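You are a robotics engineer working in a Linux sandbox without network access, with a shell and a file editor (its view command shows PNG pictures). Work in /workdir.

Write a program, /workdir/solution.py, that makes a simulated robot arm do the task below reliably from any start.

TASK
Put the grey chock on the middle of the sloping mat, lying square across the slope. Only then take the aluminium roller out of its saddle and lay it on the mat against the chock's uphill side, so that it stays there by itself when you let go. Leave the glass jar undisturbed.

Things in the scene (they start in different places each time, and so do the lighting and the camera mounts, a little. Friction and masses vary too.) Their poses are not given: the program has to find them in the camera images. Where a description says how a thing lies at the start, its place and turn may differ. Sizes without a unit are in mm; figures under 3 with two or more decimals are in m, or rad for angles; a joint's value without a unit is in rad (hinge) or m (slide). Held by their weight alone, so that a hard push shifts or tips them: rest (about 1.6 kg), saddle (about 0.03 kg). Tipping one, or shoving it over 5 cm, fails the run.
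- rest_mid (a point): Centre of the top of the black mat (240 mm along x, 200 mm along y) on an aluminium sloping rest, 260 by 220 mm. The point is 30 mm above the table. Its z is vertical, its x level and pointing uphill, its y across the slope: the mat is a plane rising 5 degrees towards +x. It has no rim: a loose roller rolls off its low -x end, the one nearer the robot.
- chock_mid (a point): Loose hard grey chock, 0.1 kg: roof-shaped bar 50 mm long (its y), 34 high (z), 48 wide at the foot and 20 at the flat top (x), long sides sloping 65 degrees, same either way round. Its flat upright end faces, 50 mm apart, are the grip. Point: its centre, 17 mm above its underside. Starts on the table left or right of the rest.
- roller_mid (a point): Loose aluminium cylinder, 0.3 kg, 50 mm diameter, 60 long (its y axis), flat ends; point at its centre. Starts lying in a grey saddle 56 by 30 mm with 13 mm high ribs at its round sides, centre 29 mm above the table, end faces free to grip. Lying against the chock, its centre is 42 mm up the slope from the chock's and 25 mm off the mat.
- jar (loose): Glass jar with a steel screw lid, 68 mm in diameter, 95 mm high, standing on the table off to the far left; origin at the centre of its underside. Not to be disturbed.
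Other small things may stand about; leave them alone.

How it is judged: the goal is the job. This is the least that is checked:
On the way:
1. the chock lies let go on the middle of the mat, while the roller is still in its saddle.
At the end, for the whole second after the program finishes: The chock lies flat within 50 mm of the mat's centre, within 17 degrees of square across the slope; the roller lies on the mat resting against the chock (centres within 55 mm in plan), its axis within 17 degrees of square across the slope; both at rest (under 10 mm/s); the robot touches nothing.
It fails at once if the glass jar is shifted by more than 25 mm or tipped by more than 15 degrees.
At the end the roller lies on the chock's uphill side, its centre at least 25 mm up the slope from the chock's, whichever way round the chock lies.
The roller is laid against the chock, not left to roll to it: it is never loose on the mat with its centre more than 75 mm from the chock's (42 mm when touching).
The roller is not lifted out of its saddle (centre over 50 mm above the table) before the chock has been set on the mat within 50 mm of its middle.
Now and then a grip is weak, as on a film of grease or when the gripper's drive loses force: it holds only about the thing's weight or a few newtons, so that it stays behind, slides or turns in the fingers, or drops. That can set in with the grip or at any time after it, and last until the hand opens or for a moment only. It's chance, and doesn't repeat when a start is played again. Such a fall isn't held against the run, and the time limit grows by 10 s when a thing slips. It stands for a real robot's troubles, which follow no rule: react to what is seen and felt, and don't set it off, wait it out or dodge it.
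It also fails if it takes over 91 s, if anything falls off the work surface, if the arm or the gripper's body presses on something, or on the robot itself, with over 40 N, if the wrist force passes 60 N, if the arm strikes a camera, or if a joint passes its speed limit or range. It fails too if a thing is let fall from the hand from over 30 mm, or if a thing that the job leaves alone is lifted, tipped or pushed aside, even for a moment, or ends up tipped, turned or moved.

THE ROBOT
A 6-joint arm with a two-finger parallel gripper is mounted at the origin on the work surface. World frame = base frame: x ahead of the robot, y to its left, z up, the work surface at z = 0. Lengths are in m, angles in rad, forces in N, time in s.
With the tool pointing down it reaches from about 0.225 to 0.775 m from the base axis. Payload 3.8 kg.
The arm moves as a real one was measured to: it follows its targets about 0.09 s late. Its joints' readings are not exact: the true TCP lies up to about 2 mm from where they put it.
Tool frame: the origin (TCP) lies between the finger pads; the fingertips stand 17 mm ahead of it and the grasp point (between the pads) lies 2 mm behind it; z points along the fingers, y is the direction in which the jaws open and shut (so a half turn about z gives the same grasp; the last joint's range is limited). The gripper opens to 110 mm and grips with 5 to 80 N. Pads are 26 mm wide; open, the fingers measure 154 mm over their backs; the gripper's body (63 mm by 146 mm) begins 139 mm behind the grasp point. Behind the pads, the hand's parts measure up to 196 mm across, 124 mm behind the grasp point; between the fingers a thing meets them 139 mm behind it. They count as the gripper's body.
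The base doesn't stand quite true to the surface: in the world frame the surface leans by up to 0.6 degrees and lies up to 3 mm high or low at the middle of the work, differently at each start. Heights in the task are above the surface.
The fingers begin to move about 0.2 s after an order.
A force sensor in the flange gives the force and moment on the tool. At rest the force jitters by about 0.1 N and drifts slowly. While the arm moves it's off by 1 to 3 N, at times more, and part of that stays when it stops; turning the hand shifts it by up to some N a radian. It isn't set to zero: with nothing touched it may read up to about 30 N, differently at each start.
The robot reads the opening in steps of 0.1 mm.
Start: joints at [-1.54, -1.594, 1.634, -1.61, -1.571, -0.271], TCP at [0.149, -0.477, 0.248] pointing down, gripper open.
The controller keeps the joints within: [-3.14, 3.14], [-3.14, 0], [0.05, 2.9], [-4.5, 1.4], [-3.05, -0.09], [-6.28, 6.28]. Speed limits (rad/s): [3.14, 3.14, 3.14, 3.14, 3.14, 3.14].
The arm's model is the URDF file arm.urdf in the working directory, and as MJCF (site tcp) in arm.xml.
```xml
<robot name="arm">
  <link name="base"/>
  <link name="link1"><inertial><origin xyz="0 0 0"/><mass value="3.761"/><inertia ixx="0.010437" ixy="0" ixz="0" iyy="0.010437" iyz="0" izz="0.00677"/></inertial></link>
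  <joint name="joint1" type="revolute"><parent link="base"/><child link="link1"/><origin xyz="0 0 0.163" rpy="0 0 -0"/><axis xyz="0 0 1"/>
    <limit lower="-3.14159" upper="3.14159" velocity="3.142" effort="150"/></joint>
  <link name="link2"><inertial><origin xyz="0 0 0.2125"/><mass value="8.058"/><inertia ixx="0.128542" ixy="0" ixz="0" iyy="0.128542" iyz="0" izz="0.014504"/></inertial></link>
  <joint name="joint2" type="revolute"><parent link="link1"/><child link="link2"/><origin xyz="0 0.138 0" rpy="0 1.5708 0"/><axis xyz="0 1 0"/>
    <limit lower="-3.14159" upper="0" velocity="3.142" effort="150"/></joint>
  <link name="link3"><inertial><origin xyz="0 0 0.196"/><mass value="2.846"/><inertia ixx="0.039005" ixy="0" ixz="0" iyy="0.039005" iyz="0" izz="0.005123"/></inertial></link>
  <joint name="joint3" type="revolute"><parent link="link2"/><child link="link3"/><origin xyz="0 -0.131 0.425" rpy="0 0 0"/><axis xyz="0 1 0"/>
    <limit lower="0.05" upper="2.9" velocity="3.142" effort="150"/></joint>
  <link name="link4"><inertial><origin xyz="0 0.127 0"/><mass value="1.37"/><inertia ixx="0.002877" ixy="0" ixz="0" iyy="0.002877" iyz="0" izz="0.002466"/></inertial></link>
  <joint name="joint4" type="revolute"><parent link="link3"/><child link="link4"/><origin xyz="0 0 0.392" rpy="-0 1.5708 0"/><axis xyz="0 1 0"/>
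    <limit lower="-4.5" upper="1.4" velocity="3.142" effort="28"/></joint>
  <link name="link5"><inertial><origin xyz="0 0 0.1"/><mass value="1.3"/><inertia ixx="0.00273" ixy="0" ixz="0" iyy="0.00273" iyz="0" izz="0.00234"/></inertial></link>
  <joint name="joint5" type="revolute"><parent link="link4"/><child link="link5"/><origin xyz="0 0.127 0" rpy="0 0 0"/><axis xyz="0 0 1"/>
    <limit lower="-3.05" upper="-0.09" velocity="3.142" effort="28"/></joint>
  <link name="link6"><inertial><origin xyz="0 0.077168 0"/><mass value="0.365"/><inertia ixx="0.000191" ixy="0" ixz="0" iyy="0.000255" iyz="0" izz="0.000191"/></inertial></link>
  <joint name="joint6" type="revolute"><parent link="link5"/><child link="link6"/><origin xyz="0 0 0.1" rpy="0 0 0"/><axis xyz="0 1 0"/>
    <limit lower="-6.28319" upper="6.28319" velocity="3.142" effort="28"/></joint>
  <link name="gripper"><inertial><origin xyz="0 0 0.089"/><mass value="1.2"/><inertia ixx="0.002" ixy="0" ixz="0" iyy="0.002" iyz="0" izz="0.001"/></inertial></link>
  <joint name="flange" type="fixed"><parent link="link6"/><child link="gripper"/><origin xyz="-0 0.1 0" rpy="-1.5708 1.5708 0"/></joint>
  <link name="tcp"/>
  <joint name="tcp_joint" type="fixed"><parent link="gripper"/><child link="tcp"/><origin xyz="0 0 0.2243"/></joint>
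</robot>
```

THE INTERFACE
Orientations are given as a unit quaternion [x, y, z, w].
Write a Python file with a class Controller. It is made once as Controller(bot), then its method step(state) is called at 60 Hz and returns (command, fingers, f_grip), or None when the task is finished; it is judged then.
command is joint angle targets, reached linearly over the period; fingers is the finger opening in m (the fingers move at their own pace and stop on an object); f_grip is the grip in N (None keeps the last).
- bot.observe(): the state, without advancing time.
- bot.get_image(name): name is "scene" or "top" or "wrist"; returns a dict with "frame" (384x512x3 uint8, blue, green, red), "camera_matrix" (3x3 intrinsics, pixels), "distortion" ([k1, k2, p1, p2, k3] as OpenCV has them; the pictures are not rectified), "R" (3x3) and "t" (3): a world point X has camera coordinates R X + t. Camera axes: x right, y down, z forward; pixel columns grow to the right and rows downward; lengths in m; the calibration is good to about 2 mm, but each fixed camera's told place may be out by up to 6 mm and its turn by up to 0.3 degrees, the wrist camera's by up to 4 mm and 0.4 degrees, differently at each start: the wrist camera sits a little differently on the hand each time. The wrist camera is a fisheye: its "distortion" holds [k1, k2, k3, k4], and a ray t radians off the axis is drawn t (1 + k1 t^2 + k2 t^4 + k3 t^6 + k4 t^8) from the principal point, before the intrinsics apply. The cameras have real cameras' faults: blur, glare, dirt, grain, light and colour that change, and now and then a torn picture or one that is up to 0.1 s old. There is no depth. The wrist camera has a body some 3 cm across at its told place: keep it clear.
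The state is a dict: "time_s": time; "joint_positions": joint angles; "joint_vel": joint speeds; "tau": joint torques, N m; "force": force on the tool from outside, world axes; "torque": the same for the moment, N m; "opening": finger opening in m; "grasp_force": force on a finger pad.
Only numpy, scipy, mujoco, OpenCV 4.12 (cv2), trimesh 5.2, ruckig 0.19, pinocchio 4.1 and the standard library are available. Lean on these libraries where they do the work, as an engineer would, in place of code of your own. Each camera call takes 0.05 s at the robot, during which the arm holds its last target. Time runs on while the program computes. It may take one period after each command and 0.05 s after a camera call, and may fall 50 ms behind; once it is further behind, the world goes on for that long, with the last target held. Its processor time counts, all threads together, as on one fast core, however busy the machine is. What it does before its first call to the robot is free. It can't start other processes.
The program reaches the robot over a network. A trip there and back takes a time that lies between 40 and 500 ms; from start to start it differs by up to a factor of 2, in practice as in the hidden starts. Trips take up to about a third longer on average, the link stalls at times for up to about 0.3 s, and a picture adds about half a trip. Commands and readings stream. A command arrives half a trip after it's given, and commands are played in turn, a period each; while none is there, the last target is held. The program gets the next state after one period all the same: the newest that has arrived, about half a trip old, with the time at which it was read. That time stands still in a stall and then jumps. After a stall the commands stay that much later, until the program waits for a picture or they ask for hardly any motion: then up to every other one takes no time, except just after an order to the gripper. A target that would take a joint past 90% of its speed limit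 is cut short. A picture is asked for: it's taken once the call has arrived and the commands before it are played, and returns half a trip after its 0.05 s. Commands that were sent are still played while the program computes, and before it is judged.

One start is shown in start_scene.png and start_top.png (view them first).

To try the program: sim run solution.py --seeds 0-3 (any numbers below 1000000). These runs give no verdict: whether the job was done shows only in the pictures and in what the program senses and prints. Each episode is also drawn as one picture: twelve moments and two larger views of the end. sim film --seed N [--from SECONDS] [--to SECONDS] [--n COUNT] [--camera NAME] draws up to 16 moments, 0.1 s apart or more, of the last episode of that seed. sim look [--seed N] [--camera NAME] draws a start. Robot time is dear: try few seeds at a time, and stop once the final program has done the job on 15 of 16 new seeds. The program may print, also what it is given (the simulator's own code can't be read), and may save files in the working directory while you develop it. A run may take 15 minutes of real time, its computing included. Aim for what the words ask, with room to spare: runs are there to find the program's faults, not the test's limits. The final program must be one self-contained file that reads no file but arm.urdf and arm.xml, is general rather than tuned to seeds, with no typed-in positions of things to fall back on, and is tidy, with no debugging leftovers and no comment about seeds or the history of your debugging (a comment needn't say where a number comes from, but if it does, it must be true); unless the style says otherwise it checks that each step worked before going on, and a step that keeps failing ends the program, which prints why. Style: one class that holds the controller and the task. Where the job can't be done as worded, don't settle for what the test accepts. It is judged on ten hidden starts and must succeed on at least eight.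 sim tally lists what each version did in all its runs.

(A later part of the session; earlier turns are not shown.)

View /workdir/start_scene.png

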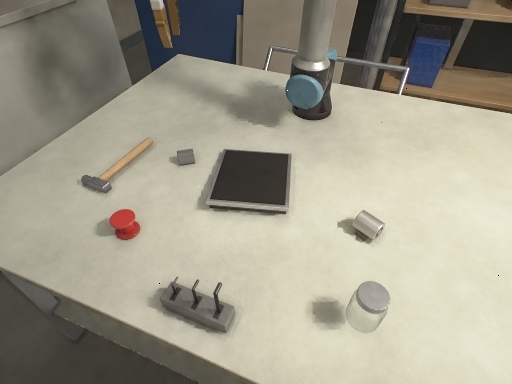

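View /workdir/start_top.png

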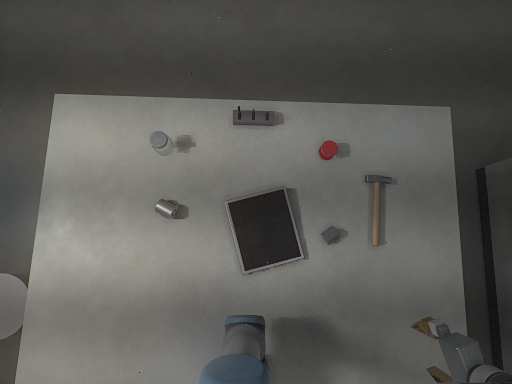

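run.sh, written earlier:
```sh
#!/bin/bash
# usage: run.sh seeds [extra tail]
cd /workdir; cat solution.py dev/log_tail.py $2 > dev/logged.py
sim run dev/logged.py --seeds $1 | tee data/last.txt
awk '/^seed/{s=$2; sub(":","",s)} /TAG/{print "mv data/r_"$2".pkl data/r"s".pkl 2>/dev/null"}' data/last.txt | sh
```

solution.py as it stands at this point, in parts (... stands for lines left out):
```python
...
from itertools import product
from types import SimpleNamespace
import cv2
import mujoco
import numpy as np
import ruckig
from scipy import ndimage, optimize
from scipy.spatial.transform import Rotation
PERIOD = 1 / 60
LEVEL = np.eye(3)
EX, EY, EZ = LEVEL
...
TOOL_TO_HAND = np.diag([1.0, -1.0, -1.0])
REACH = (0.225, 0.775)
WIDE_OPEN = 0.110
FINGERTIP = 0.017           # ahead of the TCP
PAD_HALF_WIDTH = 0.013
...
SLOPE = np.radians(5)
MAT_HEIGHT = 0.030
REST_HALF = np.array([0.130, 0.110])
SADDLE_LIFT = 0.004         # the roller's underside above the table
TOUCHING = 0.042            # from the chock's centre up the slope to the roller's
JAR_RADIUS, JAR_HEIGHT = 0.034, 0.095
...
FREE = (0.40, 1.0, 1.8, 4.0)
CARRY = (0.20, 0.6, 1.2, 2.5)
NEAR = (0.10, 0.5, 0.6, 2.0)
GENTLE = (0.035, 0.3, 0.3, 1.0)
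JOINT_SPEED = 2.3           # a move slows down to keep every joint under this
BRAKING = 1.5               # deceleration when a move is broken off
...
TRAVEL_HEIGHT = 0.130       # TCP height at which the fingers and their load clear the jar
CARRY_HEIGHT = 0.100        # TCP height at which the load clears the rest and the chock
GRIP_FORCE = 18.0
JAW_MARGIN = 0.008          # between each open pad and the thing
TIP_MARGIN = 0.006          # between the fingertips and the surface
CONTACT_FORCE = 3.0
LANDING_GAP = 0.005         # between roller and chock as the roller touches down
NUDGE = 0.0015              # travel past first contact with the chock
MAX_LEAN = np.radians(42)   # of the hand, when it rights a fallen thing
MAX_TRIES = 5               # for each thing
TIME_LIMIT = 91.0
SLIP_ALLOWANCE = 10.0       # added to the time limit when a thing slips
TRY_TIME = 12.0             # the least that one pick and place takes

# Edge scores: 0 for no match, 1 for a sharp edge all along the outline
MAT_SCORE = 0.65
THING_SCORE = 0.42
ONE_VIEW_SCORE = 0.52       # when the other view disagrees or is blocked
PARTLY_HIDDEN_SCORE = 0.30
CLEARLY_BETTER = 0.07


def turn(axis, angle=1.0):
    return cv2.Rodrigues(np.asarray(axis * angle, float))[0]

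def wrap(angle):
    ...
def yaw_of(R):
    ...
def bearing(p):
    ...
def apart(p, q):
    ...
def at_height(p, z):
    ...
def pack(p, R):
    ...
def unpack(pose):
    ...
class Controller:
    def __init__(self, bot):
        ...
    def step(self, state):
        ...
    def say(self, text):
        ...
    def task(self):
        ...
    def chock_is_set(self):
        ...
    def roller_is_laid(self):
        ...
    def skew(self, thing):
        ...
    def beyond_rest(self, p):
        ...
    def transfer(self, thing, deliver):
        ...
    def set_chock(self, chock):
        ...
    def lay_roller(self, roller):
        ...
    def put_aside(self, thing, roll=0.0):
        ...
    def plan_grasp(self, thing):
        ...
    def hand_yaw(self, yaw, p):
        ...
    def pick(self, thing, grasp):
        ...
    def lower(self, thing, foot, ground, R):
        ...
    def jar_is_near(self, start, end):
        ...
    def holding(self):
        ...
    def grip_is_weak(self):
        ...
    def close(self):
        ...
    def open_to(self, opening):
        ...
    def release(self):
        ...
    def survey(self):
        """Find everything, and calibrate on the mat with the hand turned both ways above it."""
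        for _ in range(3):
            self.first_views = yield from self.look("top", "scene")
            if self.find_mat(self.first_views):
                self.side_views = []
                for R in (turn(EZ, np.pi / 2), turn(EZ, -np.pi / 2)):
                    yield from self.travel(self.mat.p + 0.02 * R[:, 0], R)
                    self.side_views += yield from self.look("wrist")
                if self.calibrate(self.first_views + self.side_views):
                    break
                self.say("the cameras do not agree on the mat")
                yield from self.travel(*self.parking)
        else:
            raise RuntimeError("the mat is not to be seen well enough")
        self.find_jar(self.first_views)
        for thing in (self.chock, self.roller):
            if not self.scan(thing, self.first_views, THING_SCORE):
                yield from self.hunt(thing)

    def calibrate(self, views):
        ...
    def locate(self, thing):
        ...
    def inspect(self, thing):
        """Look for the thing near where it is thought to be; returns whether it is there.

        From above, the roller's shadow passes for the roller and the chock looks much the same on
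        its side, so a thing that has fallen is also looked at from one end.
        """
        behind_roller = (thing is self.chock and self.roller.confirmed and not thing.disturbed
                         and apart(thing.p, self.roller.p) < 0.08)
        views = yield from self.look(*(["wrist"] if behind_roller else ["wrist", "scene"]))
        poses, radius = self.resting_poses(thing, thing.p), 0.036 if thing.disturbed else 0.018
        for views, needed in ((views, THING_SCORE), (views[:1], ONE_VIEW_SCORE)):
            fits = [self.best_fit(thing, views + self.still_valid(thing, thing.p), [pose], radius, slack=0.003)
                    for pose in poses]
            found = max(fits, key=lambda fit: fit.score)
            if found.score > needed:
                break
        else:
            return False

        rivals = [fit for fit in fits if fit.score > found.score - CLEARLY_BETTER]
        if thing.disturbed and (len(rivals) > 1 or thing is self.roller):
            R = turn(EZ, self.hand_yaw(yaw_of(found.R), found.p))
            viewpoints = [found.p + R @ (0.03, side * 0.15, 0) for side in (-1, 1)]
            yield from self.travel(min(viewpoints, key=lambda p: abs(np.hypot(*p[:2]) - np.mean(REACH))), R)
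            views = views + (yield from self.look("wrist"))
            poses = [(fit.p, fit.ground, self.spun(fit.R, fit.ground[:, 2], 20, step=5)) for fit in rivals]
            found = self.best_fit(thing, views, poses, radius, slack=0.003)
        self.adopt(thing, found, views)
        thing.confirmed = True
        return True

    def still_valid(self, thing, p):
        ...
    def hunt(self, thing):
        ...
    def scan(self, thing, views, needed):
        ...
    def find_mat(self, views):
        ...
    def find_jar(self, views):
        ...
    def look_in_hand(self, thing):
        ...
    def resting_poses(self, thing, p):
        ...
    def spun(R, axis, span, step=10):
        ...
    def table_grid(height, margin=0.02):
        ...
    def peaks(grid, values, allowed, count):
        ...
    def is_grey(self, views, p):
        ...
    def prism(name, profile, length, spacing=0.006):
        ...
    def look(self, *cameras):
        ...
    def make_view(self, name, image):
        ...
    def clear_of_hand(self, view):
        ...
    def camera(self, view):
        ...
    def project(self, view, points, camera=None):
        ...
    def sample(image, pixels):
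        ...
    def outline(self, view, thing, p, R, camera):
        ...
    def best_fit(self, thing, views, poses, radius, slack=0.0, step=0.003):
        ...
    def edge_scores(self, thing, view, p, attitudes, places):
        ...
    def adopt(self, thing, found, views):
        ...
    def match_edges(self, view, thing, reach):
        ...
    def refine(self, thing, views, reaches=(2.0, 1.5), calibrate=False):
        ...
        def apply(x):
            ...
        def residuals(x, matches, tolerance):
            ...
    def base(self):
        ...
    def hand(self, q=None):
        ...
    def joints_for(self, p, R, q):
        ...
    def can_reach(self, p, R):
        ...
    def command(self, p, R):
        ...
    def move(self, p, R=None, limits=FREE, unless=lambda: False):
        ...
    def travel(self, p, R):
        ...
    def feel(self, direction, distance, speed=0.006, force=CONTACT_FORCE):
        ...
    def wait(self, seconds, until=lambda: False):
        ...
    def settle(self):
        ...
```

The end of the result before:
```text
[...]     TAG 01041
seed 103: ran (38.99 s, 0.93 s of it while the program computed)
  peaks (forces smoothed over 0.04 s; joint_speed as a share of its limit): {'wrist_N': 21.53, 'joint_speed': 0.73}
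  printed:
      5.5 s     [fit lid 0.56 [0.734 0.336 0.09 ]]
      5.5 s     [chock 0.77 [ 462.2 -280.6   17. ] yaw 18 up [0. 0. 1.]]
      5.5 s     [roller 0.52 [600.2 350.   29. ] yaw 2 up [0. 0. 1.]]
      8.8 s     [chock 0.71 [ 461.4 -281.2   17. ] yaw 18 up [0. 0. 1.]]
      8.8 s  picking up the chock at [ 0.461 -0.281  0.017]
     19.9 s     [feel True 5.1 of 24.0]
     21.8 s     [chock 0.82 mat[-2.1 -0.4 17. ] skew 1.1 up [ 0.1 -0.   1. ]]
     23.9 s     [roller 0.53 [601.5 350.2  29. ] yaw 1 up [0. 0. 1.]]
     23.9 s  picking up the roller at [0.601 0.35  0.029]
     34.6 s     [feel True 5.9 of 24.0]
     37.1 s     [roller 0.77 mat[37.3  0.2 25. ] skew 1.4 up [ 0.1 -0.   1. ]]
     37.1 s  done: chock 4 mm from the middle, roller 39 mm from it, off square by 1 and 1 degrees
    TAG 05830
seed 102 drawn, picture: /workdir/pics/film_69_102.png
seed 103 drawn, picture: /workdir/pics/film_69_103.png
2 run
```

```bash
cd /workdir; python - <<'E'
s=open('solution.py').read()
def rep(a,b):
    global s
    assert s.count(a)==1,(s.count(a),a)
    s=s.replace(a,b)
rep("THING_SCORE = 0.42\n","THING_SCORE = 0.42\nUNTOUCHED_SCORE = 0.36      # for a thing that is bound to be there\n")
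rep("self.scan(thing, self.first_views, THING_SCORE)","self.scan(thing, self.first_views, UNTOUCHED_SCORE)")
rep("((views, THING_SCORE), (views[:1], ONE_VIEW_SCORE)):","((views, THING_SCORE if thing.tries else UNTOUCHED_SCORE), (views[:1], ONE_VIEW_SCORE)):")
open('solution.py','w').write(s)
E
(cat dev/drop_tail.py; echo "PLAN={'chock':-0.02,'roller':0.3}") > dev/t.py; dev/run.sh 12 dev/t.py;  (cat dev/drop_tail.py; echo "PLAN={'roller':-0.075}") > dev/t.py; dev/run.sh 13 dev/t.py | awk '/DROP/{f=1} f||/seed|peaks/'
```

```text
seed 12: ran (60.4 s, 0.74 s of it while the program computed)
  peaks (forces smoothed over 0.04 s; joint_speed as a share of its limit): {'wrist_N': 25.81, 'joint_speed': 0.55}
  printed:
      6.0 s     [fit lid 0.56 [0.75  0.284 0.09 ]]
      6.0 s     [chock 0.76 [610.6 368.5  17. ] yaw -3 up [0. 0. 1.]]
      6.0 s     [roller 0.54 [ 638.  -200.4   29. ] yaw 5 up [0. 0. 1.]]
      8.6 s     [chock 0.75 [610.5 369.1  17. ] yaw -4 up [0. 0. 1.]]
      8.6 s  picking up the chock at [0.611 0.369 0.017]
     14.7 s     [DROP]
     15.1 s     [pad force 2.5]
     15.4 s  the chock has slipped out of the fingers
     17.2 s     [chock 0.70 mat[-2.6 59.6 17. ] skew -21.2 up [0.1 0.  1. ]]
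     17.2 s  picking up the chock at [0.463 0.18  0.047]
     20.7 s     [feel False 14.0 of 14.0]
     28.9 s     [feel True 5.6 of 24.0]
     30.9 s     [chock 0.71 mat[ 0.1  0.4 17. ] skew -0.4 up [0.1 0.  1. ]]
     33.3 s     [roller 0.56 [ 639.3 -200.    29. ] yaw 7 up [0. 0. 1.]]
     33.3 s  picking up the roller at [ 0.639 -0.2    0.029]
     36.6 s     [pad force 17.8]
     37.3 s     [DROP]
     37.8 s     [pad force 3.4]
     38.5 s  the roller has slipped out of the fingers
     42.1 s     [roller 0.50 [ 631.  -175.5   25. ] yaw 3 up [0. 0. 1.]]
     42.1 s  picking up the roller at [ 0.631 -0.176  0.025]
     45.5 s     [feel False 14.0 of 14.0]
     55.9 s     [feel True 9.9 of 24.0]
     58.5 s     [roller 0.64 mat[43.8 -0.2 25. ] skew 2.3 up [ 0.1 -0.   1. ]]
     58.5 s  done: chock 1 mm from the middle, roller 43 mm from it, off square by 0 and 2 degrees
    TAG 10234
seed 12 drawn, picture: /workdir/pics/film_70_12.png
1 run
seed 13: ran (49.13 s, 1.08 s of it while the program computed)
  peaks (forces smoothed over 0.04 s; joint_speed as a share of its limit): {'wrist_N': 22.89, 'joint_speed': 0.56}
     30.2 s     [DROP]
     30.5 s     [pad force 1.2]
     30.7 s     [fit roller 0.08 [ 0.638 -0.014  0.075]]
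     31.2 s  the roller has slipped out of the fingers
     34.3 s     [roller 0.67 mat[41.4 24.6 25. ] skew 1.6 up [ 0.1 -0.   1. ]]
     35.5 s     [chock 0.73 mat[-0.7  0.3 17. ] skew 0.8 up [ 0.1 -0.   1. ]]
     35.5 s  picking up the roller at [0.615 0.015 0.059]
     38.1 s     [feel False 14.0 of 14.0]
     39.9 s     [pad force 15.2]
     39.9 s     [pad force 18.2]
     45.0 s     [feel True 3.8 of 24.0]
     47.4 s     [roller 0.68 mat[40.   1.9 25. ] skew 3.7 up [ 0.1 -0.   1. ]]
     47.4 s  done: chock 2 mm from the middle, roller 40 mm from it, off square by 1 and 4 degrees
    TAG 09673
seed 13 drawn, picture: /workdir/pics/film_71_13.png
1 run
```

```bash
cd /workdir; md5sum solution.py; sim run solution.py --seeds 200-203 | tee data/f1.txt; sim run solution.py --seeds 204-207 | tee data/f2.txt
```

```text
866d807002ffb8debb2b5f4115177b17  solution.py
seed 200: ran (36.38 s, 1.5 s of it while the program computed)
  peaks (forces smoothed over 0.04 s; joint_speed as a share of its limit): {'wrist_N': 16.96, 'joint_speed': 0.73}
  printed:
      8.4 s  picking up the chock at [ 0.467 -0.289  0.017]
     22.1 s  picking up the roller at [0.529 0.284 0.029]
     34.7 s  done: chock 2 mm from the middle, roller 40 mm from it, off square by 1 and 2 degrees
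seed 201: ran (36.03 s, 1.35 s of it while the program computed)
  peaks (forces smoothed over 0.04 s; joint_speed as a share of its limit): {'wrist_N': 15.88, 'joint_speed': 0.72}
  printed:
      8.3 s  picking up the chock at [ 0.497 -0.248  0.017]
     21.8 s  picking up the roller at [0.514 0.168 0.029]
     34.3 s  done: chock 2 mm from the middle, roller 40 mm from it, off square by 0 and 0 degrees
seed 202: ran (36.92 s, 1.02 s of it while the program computed)
  peaks (forces smoothed over 0.04 s; joint_speed as a share of its limit): {'wrist_N': 19.42, 'joint_speed': 0.56}
  printed:
      8.2 s  picking up the chock at [0.58  0.197 0.017]
     22.3 s  picking up the roller at [ 0.418 -0.188  0.029]
     35.1 s  done: chock 3 mm from the middle, roller 41 mm from it, off square by 1 and 0 degrees
seed 203: ran (38.63 s, 1.23 s of it while the program computed)
  peaks (forces smoothed over 0.04 s; joint_speed as a share of its limit): {'wrist_N': 17.23, 'joint_speed': 0.73}
  printed:
      8.8 s  picking up the chock at [ 0.5   -0.217  0.017]
     23.6 s  picking up the roller at [0.393 0.203 0.029]
     36.8 s  done: chock 3 mm from the middle, roller 41 mm from it, off square by 0 and 1 degrees
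seed 200 drawn, picture: /workdir/pics/film_75_200.png
seed 201 drawn, picture: /workdir/pics/film_75_201.png
seed 202 drawn, picture: /workdir/pics/film_75_202.png
seed 203 drawn, picture: /workdir/pics/film_75_203.png
4 run
seed 204: ran (36.35 s, 1.43 s of it while the program computed)
  peaks (forces smoothed over 0.04 s; joint_speed as a share of its limit): {'wrist_N': 18.14, 'joint_speed': 0.73}
  printed:
      8.8 s  picking up the chock at [ 0.624 -0.203  0.017]
     22.5 s  picking up the roller at [0.563 0.334 0.029]
     34.6 s  done: chock 2 mm from the middle, roller 40 mm from it, off square by 0 and 1 degrees
seed 205: ran (39.71 s, 1.2 s of it while the program computed)
  peaks (forces smoothed over 0.04 s; joint_speed as a share of its limit): {'wrist_N': 14.79, 'joint_speed': 0.71}
  printed:
      8.7 s  picking up the chock at [ 0.507 -0.254  0.017]
     11.6 s  the grip is weak: gripping afresh
     23.9 s  picking up the roller at [0.511 0.257 0.029]
     26.9 s  the grip is weak: gripping afresh
     37.9 s  done: chock 1 mm from the middle, roller 41 mm from it, off square by 0 and 2 degrees
seed 206: ran (38.71 s, 1.83 s of it while the program computed)
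  peaks (forces smoothed over 0.04 s; joint_speed as a share of its limit): {'wrist_N': 16.91, 'joint_speed': 0.68}
  printed:
      9.1 s  picking up the chock at [0.566 0.186 0.017]
     23.6 s  picking up the roller at [ 0.485 -0.326  0.029]
     36.8 s  done: chock 2 mm from the middle, roller 42 mm from it, off square by 1 and 1 degrees
seed 207: ran (39.21 s, 1.17 s of it while the program computed)
  peaks (forces smoothed over 0.04 s; joint_speed as a share of its limit): {'wrist_N': 28.37, 'joint_speed': 0.55}
  printed:
      8.6 s  picking up the chock at [0.475 0.301 0.017]
     23.7 s  picking up the roller at [ 0.59  -0.193  0.029]
     37.4 s  done: chock 3 mm from the middle, roller 41 mm from it, off square by 1 and 0 degrees
seed 204 drawn, picture: /workdir/pics/film_79_204.png
seed 205 drawn, picture: /workdir/pics/film_79_205.png
seed 206 drawn, picture: /workdir/pics/film_79_206.png
seed 207 drawn, picture: /workdir/pics/film_79_207.png
4 run
```

```bash
cd /workdir; sim run solution.py --seeds 208-211 | tee data/f3.txt; sim run solution.py --seeds 212-215 | tee data/f4.txt
```

```text
seed 208: ran (36.18 s, 1.42 s of it while the program computed)
  peaks (forces smoothed over 0.04 s; joint_speed as a share of its limit): {'wrist_N': 20.94, 'joint_speed': 0.57}
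  printed:
      8.9 s  picking up the chock at [0.608 0.214 0.017]
     22.8 s  picking up the roller at [ 0.589 -0.252  0.029]
     34.4 s  done: chock 3 mm from the middle, roller 41 mm from it, off square by 0 and 8 degrees
seed 209: ran (35.38 s, 1.42 s of it while the program computed)
  peaks (forces smoothed over 0.04 s; joint_speed as a share of its limit): {'wrist_N': 15.0, 'joint_speed': 0.62}
  printed:
      8.1 s  picking up the chock at [0.465 0.178 0.017]
     21.2 s  picking up the roller at [ 0.575 -0.195  0.029]
     33.6 s  done: chock 2 mm from the middle, roller 37 mm from it, off square by 2 and 7 degrees
seed 210: ran (42.48 s, 1.37 s of it while the program computed)
  peaks (forces smoothed over 0.04 s; joint_speed as a share of its limit): {'wrist_N': 14.68, 'joint_speed': 0.56}
  printed:
      9.7 s  picking up the chock at [0.397 0.394 0.017]
     12.7 s  the grip is weak: gripping afresh
     25.4 s  picking up the roller at [ 0.543 -0.311  0.029]
     28.6 s  the grip is weak: gripping afresh
     40.7 s  done: chock 1 mm from the middle, roller 40 mm from it, off square by 0 and 1 degrees
seed 211: ran (36.83 s, 1.26 s of it while the program computed)
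  peaks (forces smoothed over 0.04 s; joint_speed as a share of its limit): {'wrist_N': 16.61, 'joint_speed': 0.72}
  printed:
      8.7 s  picking up the chock at [ 0.538 -0.159  0.017]
     22.4 s  picking up the roller at [0.434 0.328 0.029]
     35.0 s  done: chock 1 mm from the middle, roller 40 mm from it, off square by 2 and 4 degrees
seed 208 drawn, picture: /workdir/pics/film_83_208.png
seed 209 drawn, picture: /workdir/pics/film_83_209.png
seed 210 drawn, picture: /workdir/pics/film_83_210.png
seed 211 drawn, picture: /workdir/pics/film_83_211.png
4 run
seed 212: ran (39.32 s, 1.31 s of it while the program computed)
  peaks (forces smoothed over 0.04 s; joint_speed as a share of its limit): {'wrist_N': 16.46, 'joint_speed': 0.56}
  printed:
      9.4 s  picking up the chock at [0.547 0.231 0.017]
     23.9 s  picking up the roller at [ 0.521 -0.235  0.029]
     37.4 s  done: chock 2 mm from the middle, roller 40 mm from it, off square by 3 and 2 degrees
seed 213: ran (39.13 s, 1.27 s of it while the program computed)
  peaks (forces smoothed over 0.04 s; joint_speed as a share of its limit): {'wrist_N': 18.16, 'joint_speed': 0.73}
  printed:
      8.9 s  picking up the chock at [ 0.434 -0.225  0.017]
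     23.7 s  picking up the roller at [0.548 0.304 0.029]
     37.2 s  done: chock 1 mm from the middle, roller 36 mm from it, off square by 3 and 7 degrees
seed 214: ran (38.48 s, 1.29 s of it while the program computed)
  peaks (forces smoothed over 0.04 s; joint_speed as a share of its limit): {'wrist_N': 13.04, 'joint_speed': 0.56}
  printed:
      8.5 s  picking up the chock at [0.518 0.274 0.017]
     23.7 s  picking up the roller at [ 0.492 -0.383  0.029]
     36.6 s  done: chock 3 mm from the middle, roller 40 mm from it, off square by 2 and 1 degrees
seed 215: ran (39.06 s, 1.32 s of it while the program computed)
  peaks (forces smoothed over 0.04 s; joint_speed as a share of its limit): {'wrist_N': 21.73, 'joint_speed': 0.6}
  printed:
      8.9 s  picking up the chock at [ 0.571 -0.339  0.017]
     24.3 s  picking up the roller at [0.561 0.262 0.029]
     37.2 s  done: chock 2 mm from the middle, roller 36 mm from it, off square by 1 and 0 degrees
seed 212 drawn, picture: /workdir/pics/film_87_212.png
seed 213 drawn, picture: /workdir/pics/film_87_213.png
seed 214 drawn, picture: /workdir/pics/film_87_214.png
seed 215 drawn, picture: /workdir/pics/film_87_215.png
4 run
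```

```bash
cd /workdir; python - <<'E'
import cv2,glob,numpy as np
A=[];B=[]
for s in range(200,216):
    im=cv2.imread(glob.glob(f'pics/film_*_{s}.png')[0])
    a=cv2.resize(im[675+178:675+262,250:334],None,fx=4,fy=4,interpolation=cv2.INTER_CUBIC); a=(255*(a/255.)**.7).astype(np.uint8)
    cv2.putText(a,str(s),(4,18),0,.6,(0,255,255),2); A.append(a)
    f,l=im[:225,:300],im[450:675,900:1200]
    g=[cv2.cvtColor(x,cv2.COLOR_BGR2GRAY) for x in (f,l)]
    b=cv2.resize(np.dstack([g[1],g[1],g[0]])[50:215,30:260],None,fx=2,fy=2,interpolation=cv2.INTER_CUBIC); cv2.putText(b,str(s),(4,18),0,.6,(0,255,255),2); B.append(b)
for n,X in (('o',A),('o2',B)): cv2.imwrite(f'data/{n}.png',np.vstack([np.hstack(X[i:i+4]) for i in range(0,16,4)]))
E
sim tally solution.py | tail -20
```

View /workdir/data/o.png

View /workdir/data/o2.png

```text
versions 1-10: 22 runs
version 11, dev/logged.py: 2 runs, on seeds 4,6; peak wrist force 24 N, highest fall 0 mm, largest shift of a thing to be left alone 0 mm
version 12, dev/logged.py: 1 runs, on seeds 4; peak wrist force 19 N, highest fall 37 mm, largest shift of a thing to be left alone 0 mm
version 13, dev/logged.py: 3 runs, on seeds 1,8-9; peak wrist force 23 N, highest fall 0 mm, largest shift of a thing to be left alone 0 mm
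version 14, dev/logged.py: 1 runs, on seeds 10; peak wrist force 22 N, highest fall 0 mm, largest shift of a thing to be left alone 0 mm
version 15, dev/logged.py: 1 runs, on seeds 11; peak wrist force 22 N, highest fall 0 mm, largest shift of a thing to be left alone 0 mm
version 16, dev/logged.py: 5 runs, on seeds 10,12-13,102-103; peak wrist force 24 N, highest fall 2 mm, largest shift of a thing to be left alone 19 mm
version 17, solution.py: 8 runs, on seeds 100-107; peak wrist force 23 N, highest fall 0 mm, largest shift of a thing to be left alone 19 mm
version 18, dev/grab.py: 24 runs, on seeds 20-43; peak wrist force 0 N, highest fall 0 mm, largest shift of a thing to be left alone 0 mm
version 19, dev/logged.py: 2 runs, on seeds 102-103; peak wrist force 22 N, highest fall 0 mm, largest shift of a thing to be left alone 0 mm
version 20, dev/logged.py: 1 runs, on seeds 12; peak wrist force 26 N, highest fall 51 mm, largest shift of a thing to be left alone 0 mm
version 21, dev/logged.py: 1 runs, on seeds 13; peak wrist force 23 N, highest fall 13 mm, largest shift of a thing to be left alone 0 mm
version 22, solution.py as it stands: 16 runs, on seeds 200-215; peak wrist force 28 N, highest fall 0 mm, largest shift of a thing to be left alone 0 mm
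```

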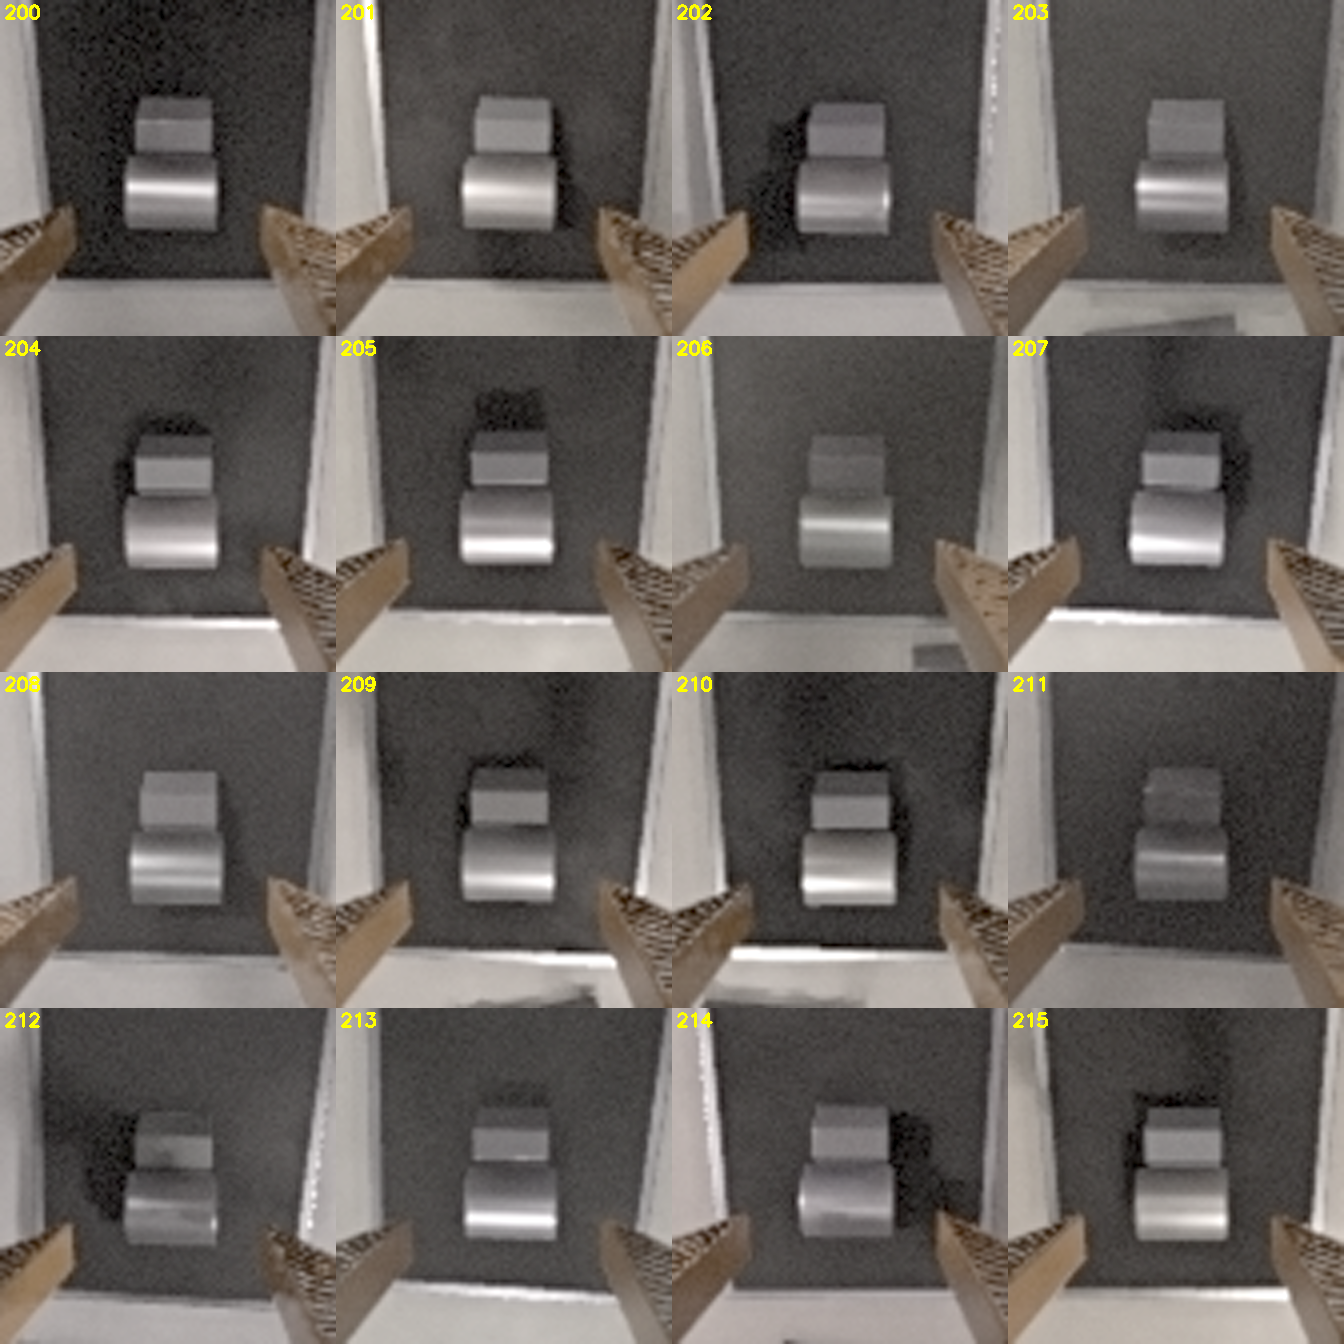

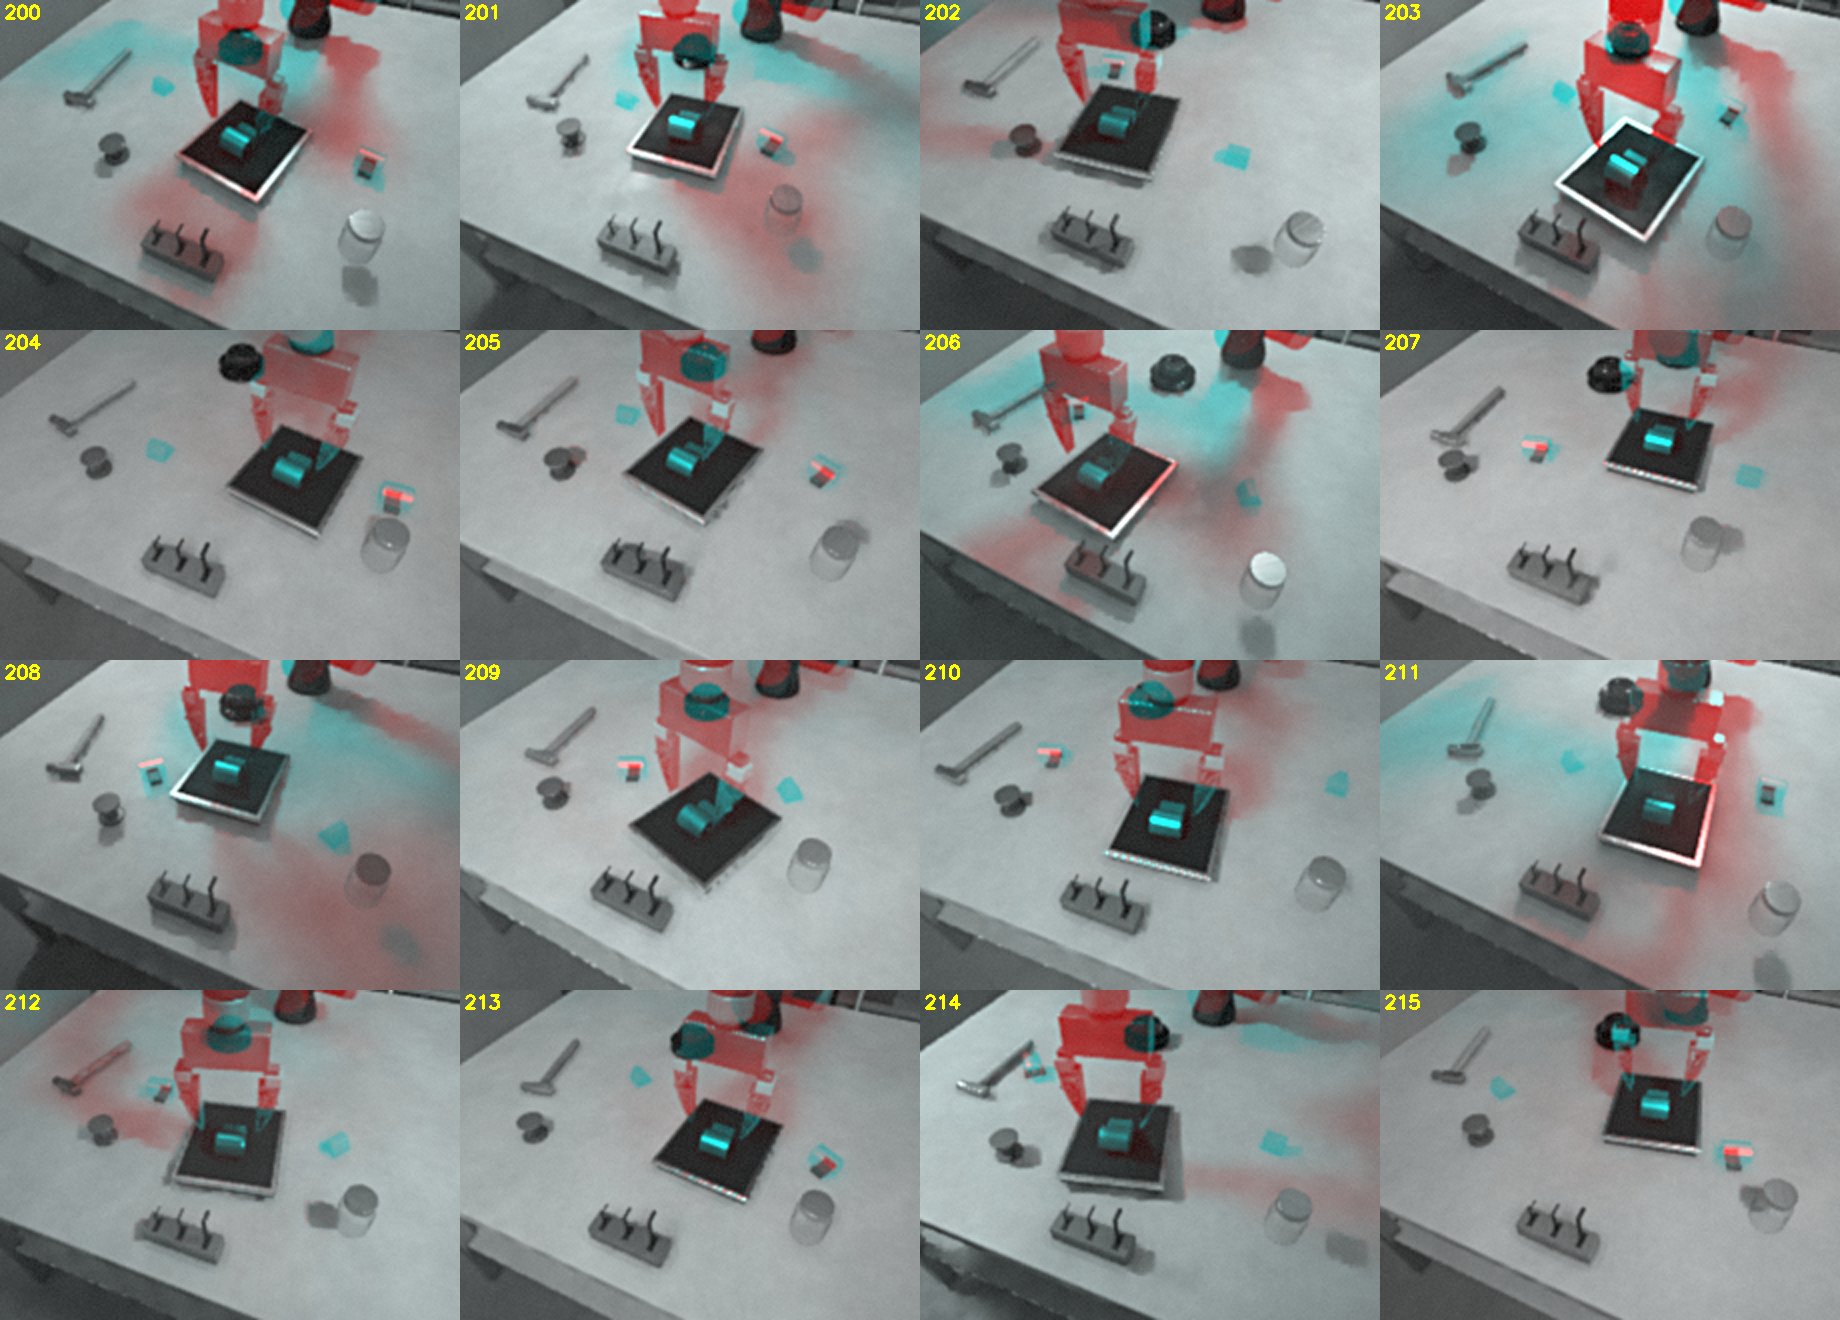

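```bash
cd /workdir; md5sum solution.py; wc -l solution.py; grep -n -i -E "seed|debug|todo|pickle|open\(|^class |print\(" solution.py; for n in $(grep -oE "^[A-Z_]+ =" solution.py | tr -d ' ='; grep -oE "def [a-z_]+" solution.py | cut -c5-); do [ $(grep -cw $n solution.py) -lt 2 ] && echo "unused: $n"; done; sim tally | head -3; rm -rf __pycache__ dev/__pycache__
```

```text
866d807002ffb8debb2b5f4115177b17  solution.py
933 solution.py
105:class Controller:
147:        print(f"{self.state['time_s']:5.1f} s  {text}")
unused: __init__
versions 1-10: 22 runs
version 11, dev/logged.py: 2 runs, on seeds 4,6; peak wrist force 24 N, highest fall 0 mm, largest shift of a thing to be left alone 0 mm
version 12, dev/logged.py: 1 runs, on seeds 4; peak wrist force 19 N, highest fall 37 mm, largest shift of a thing to be left alone 0 mm
```

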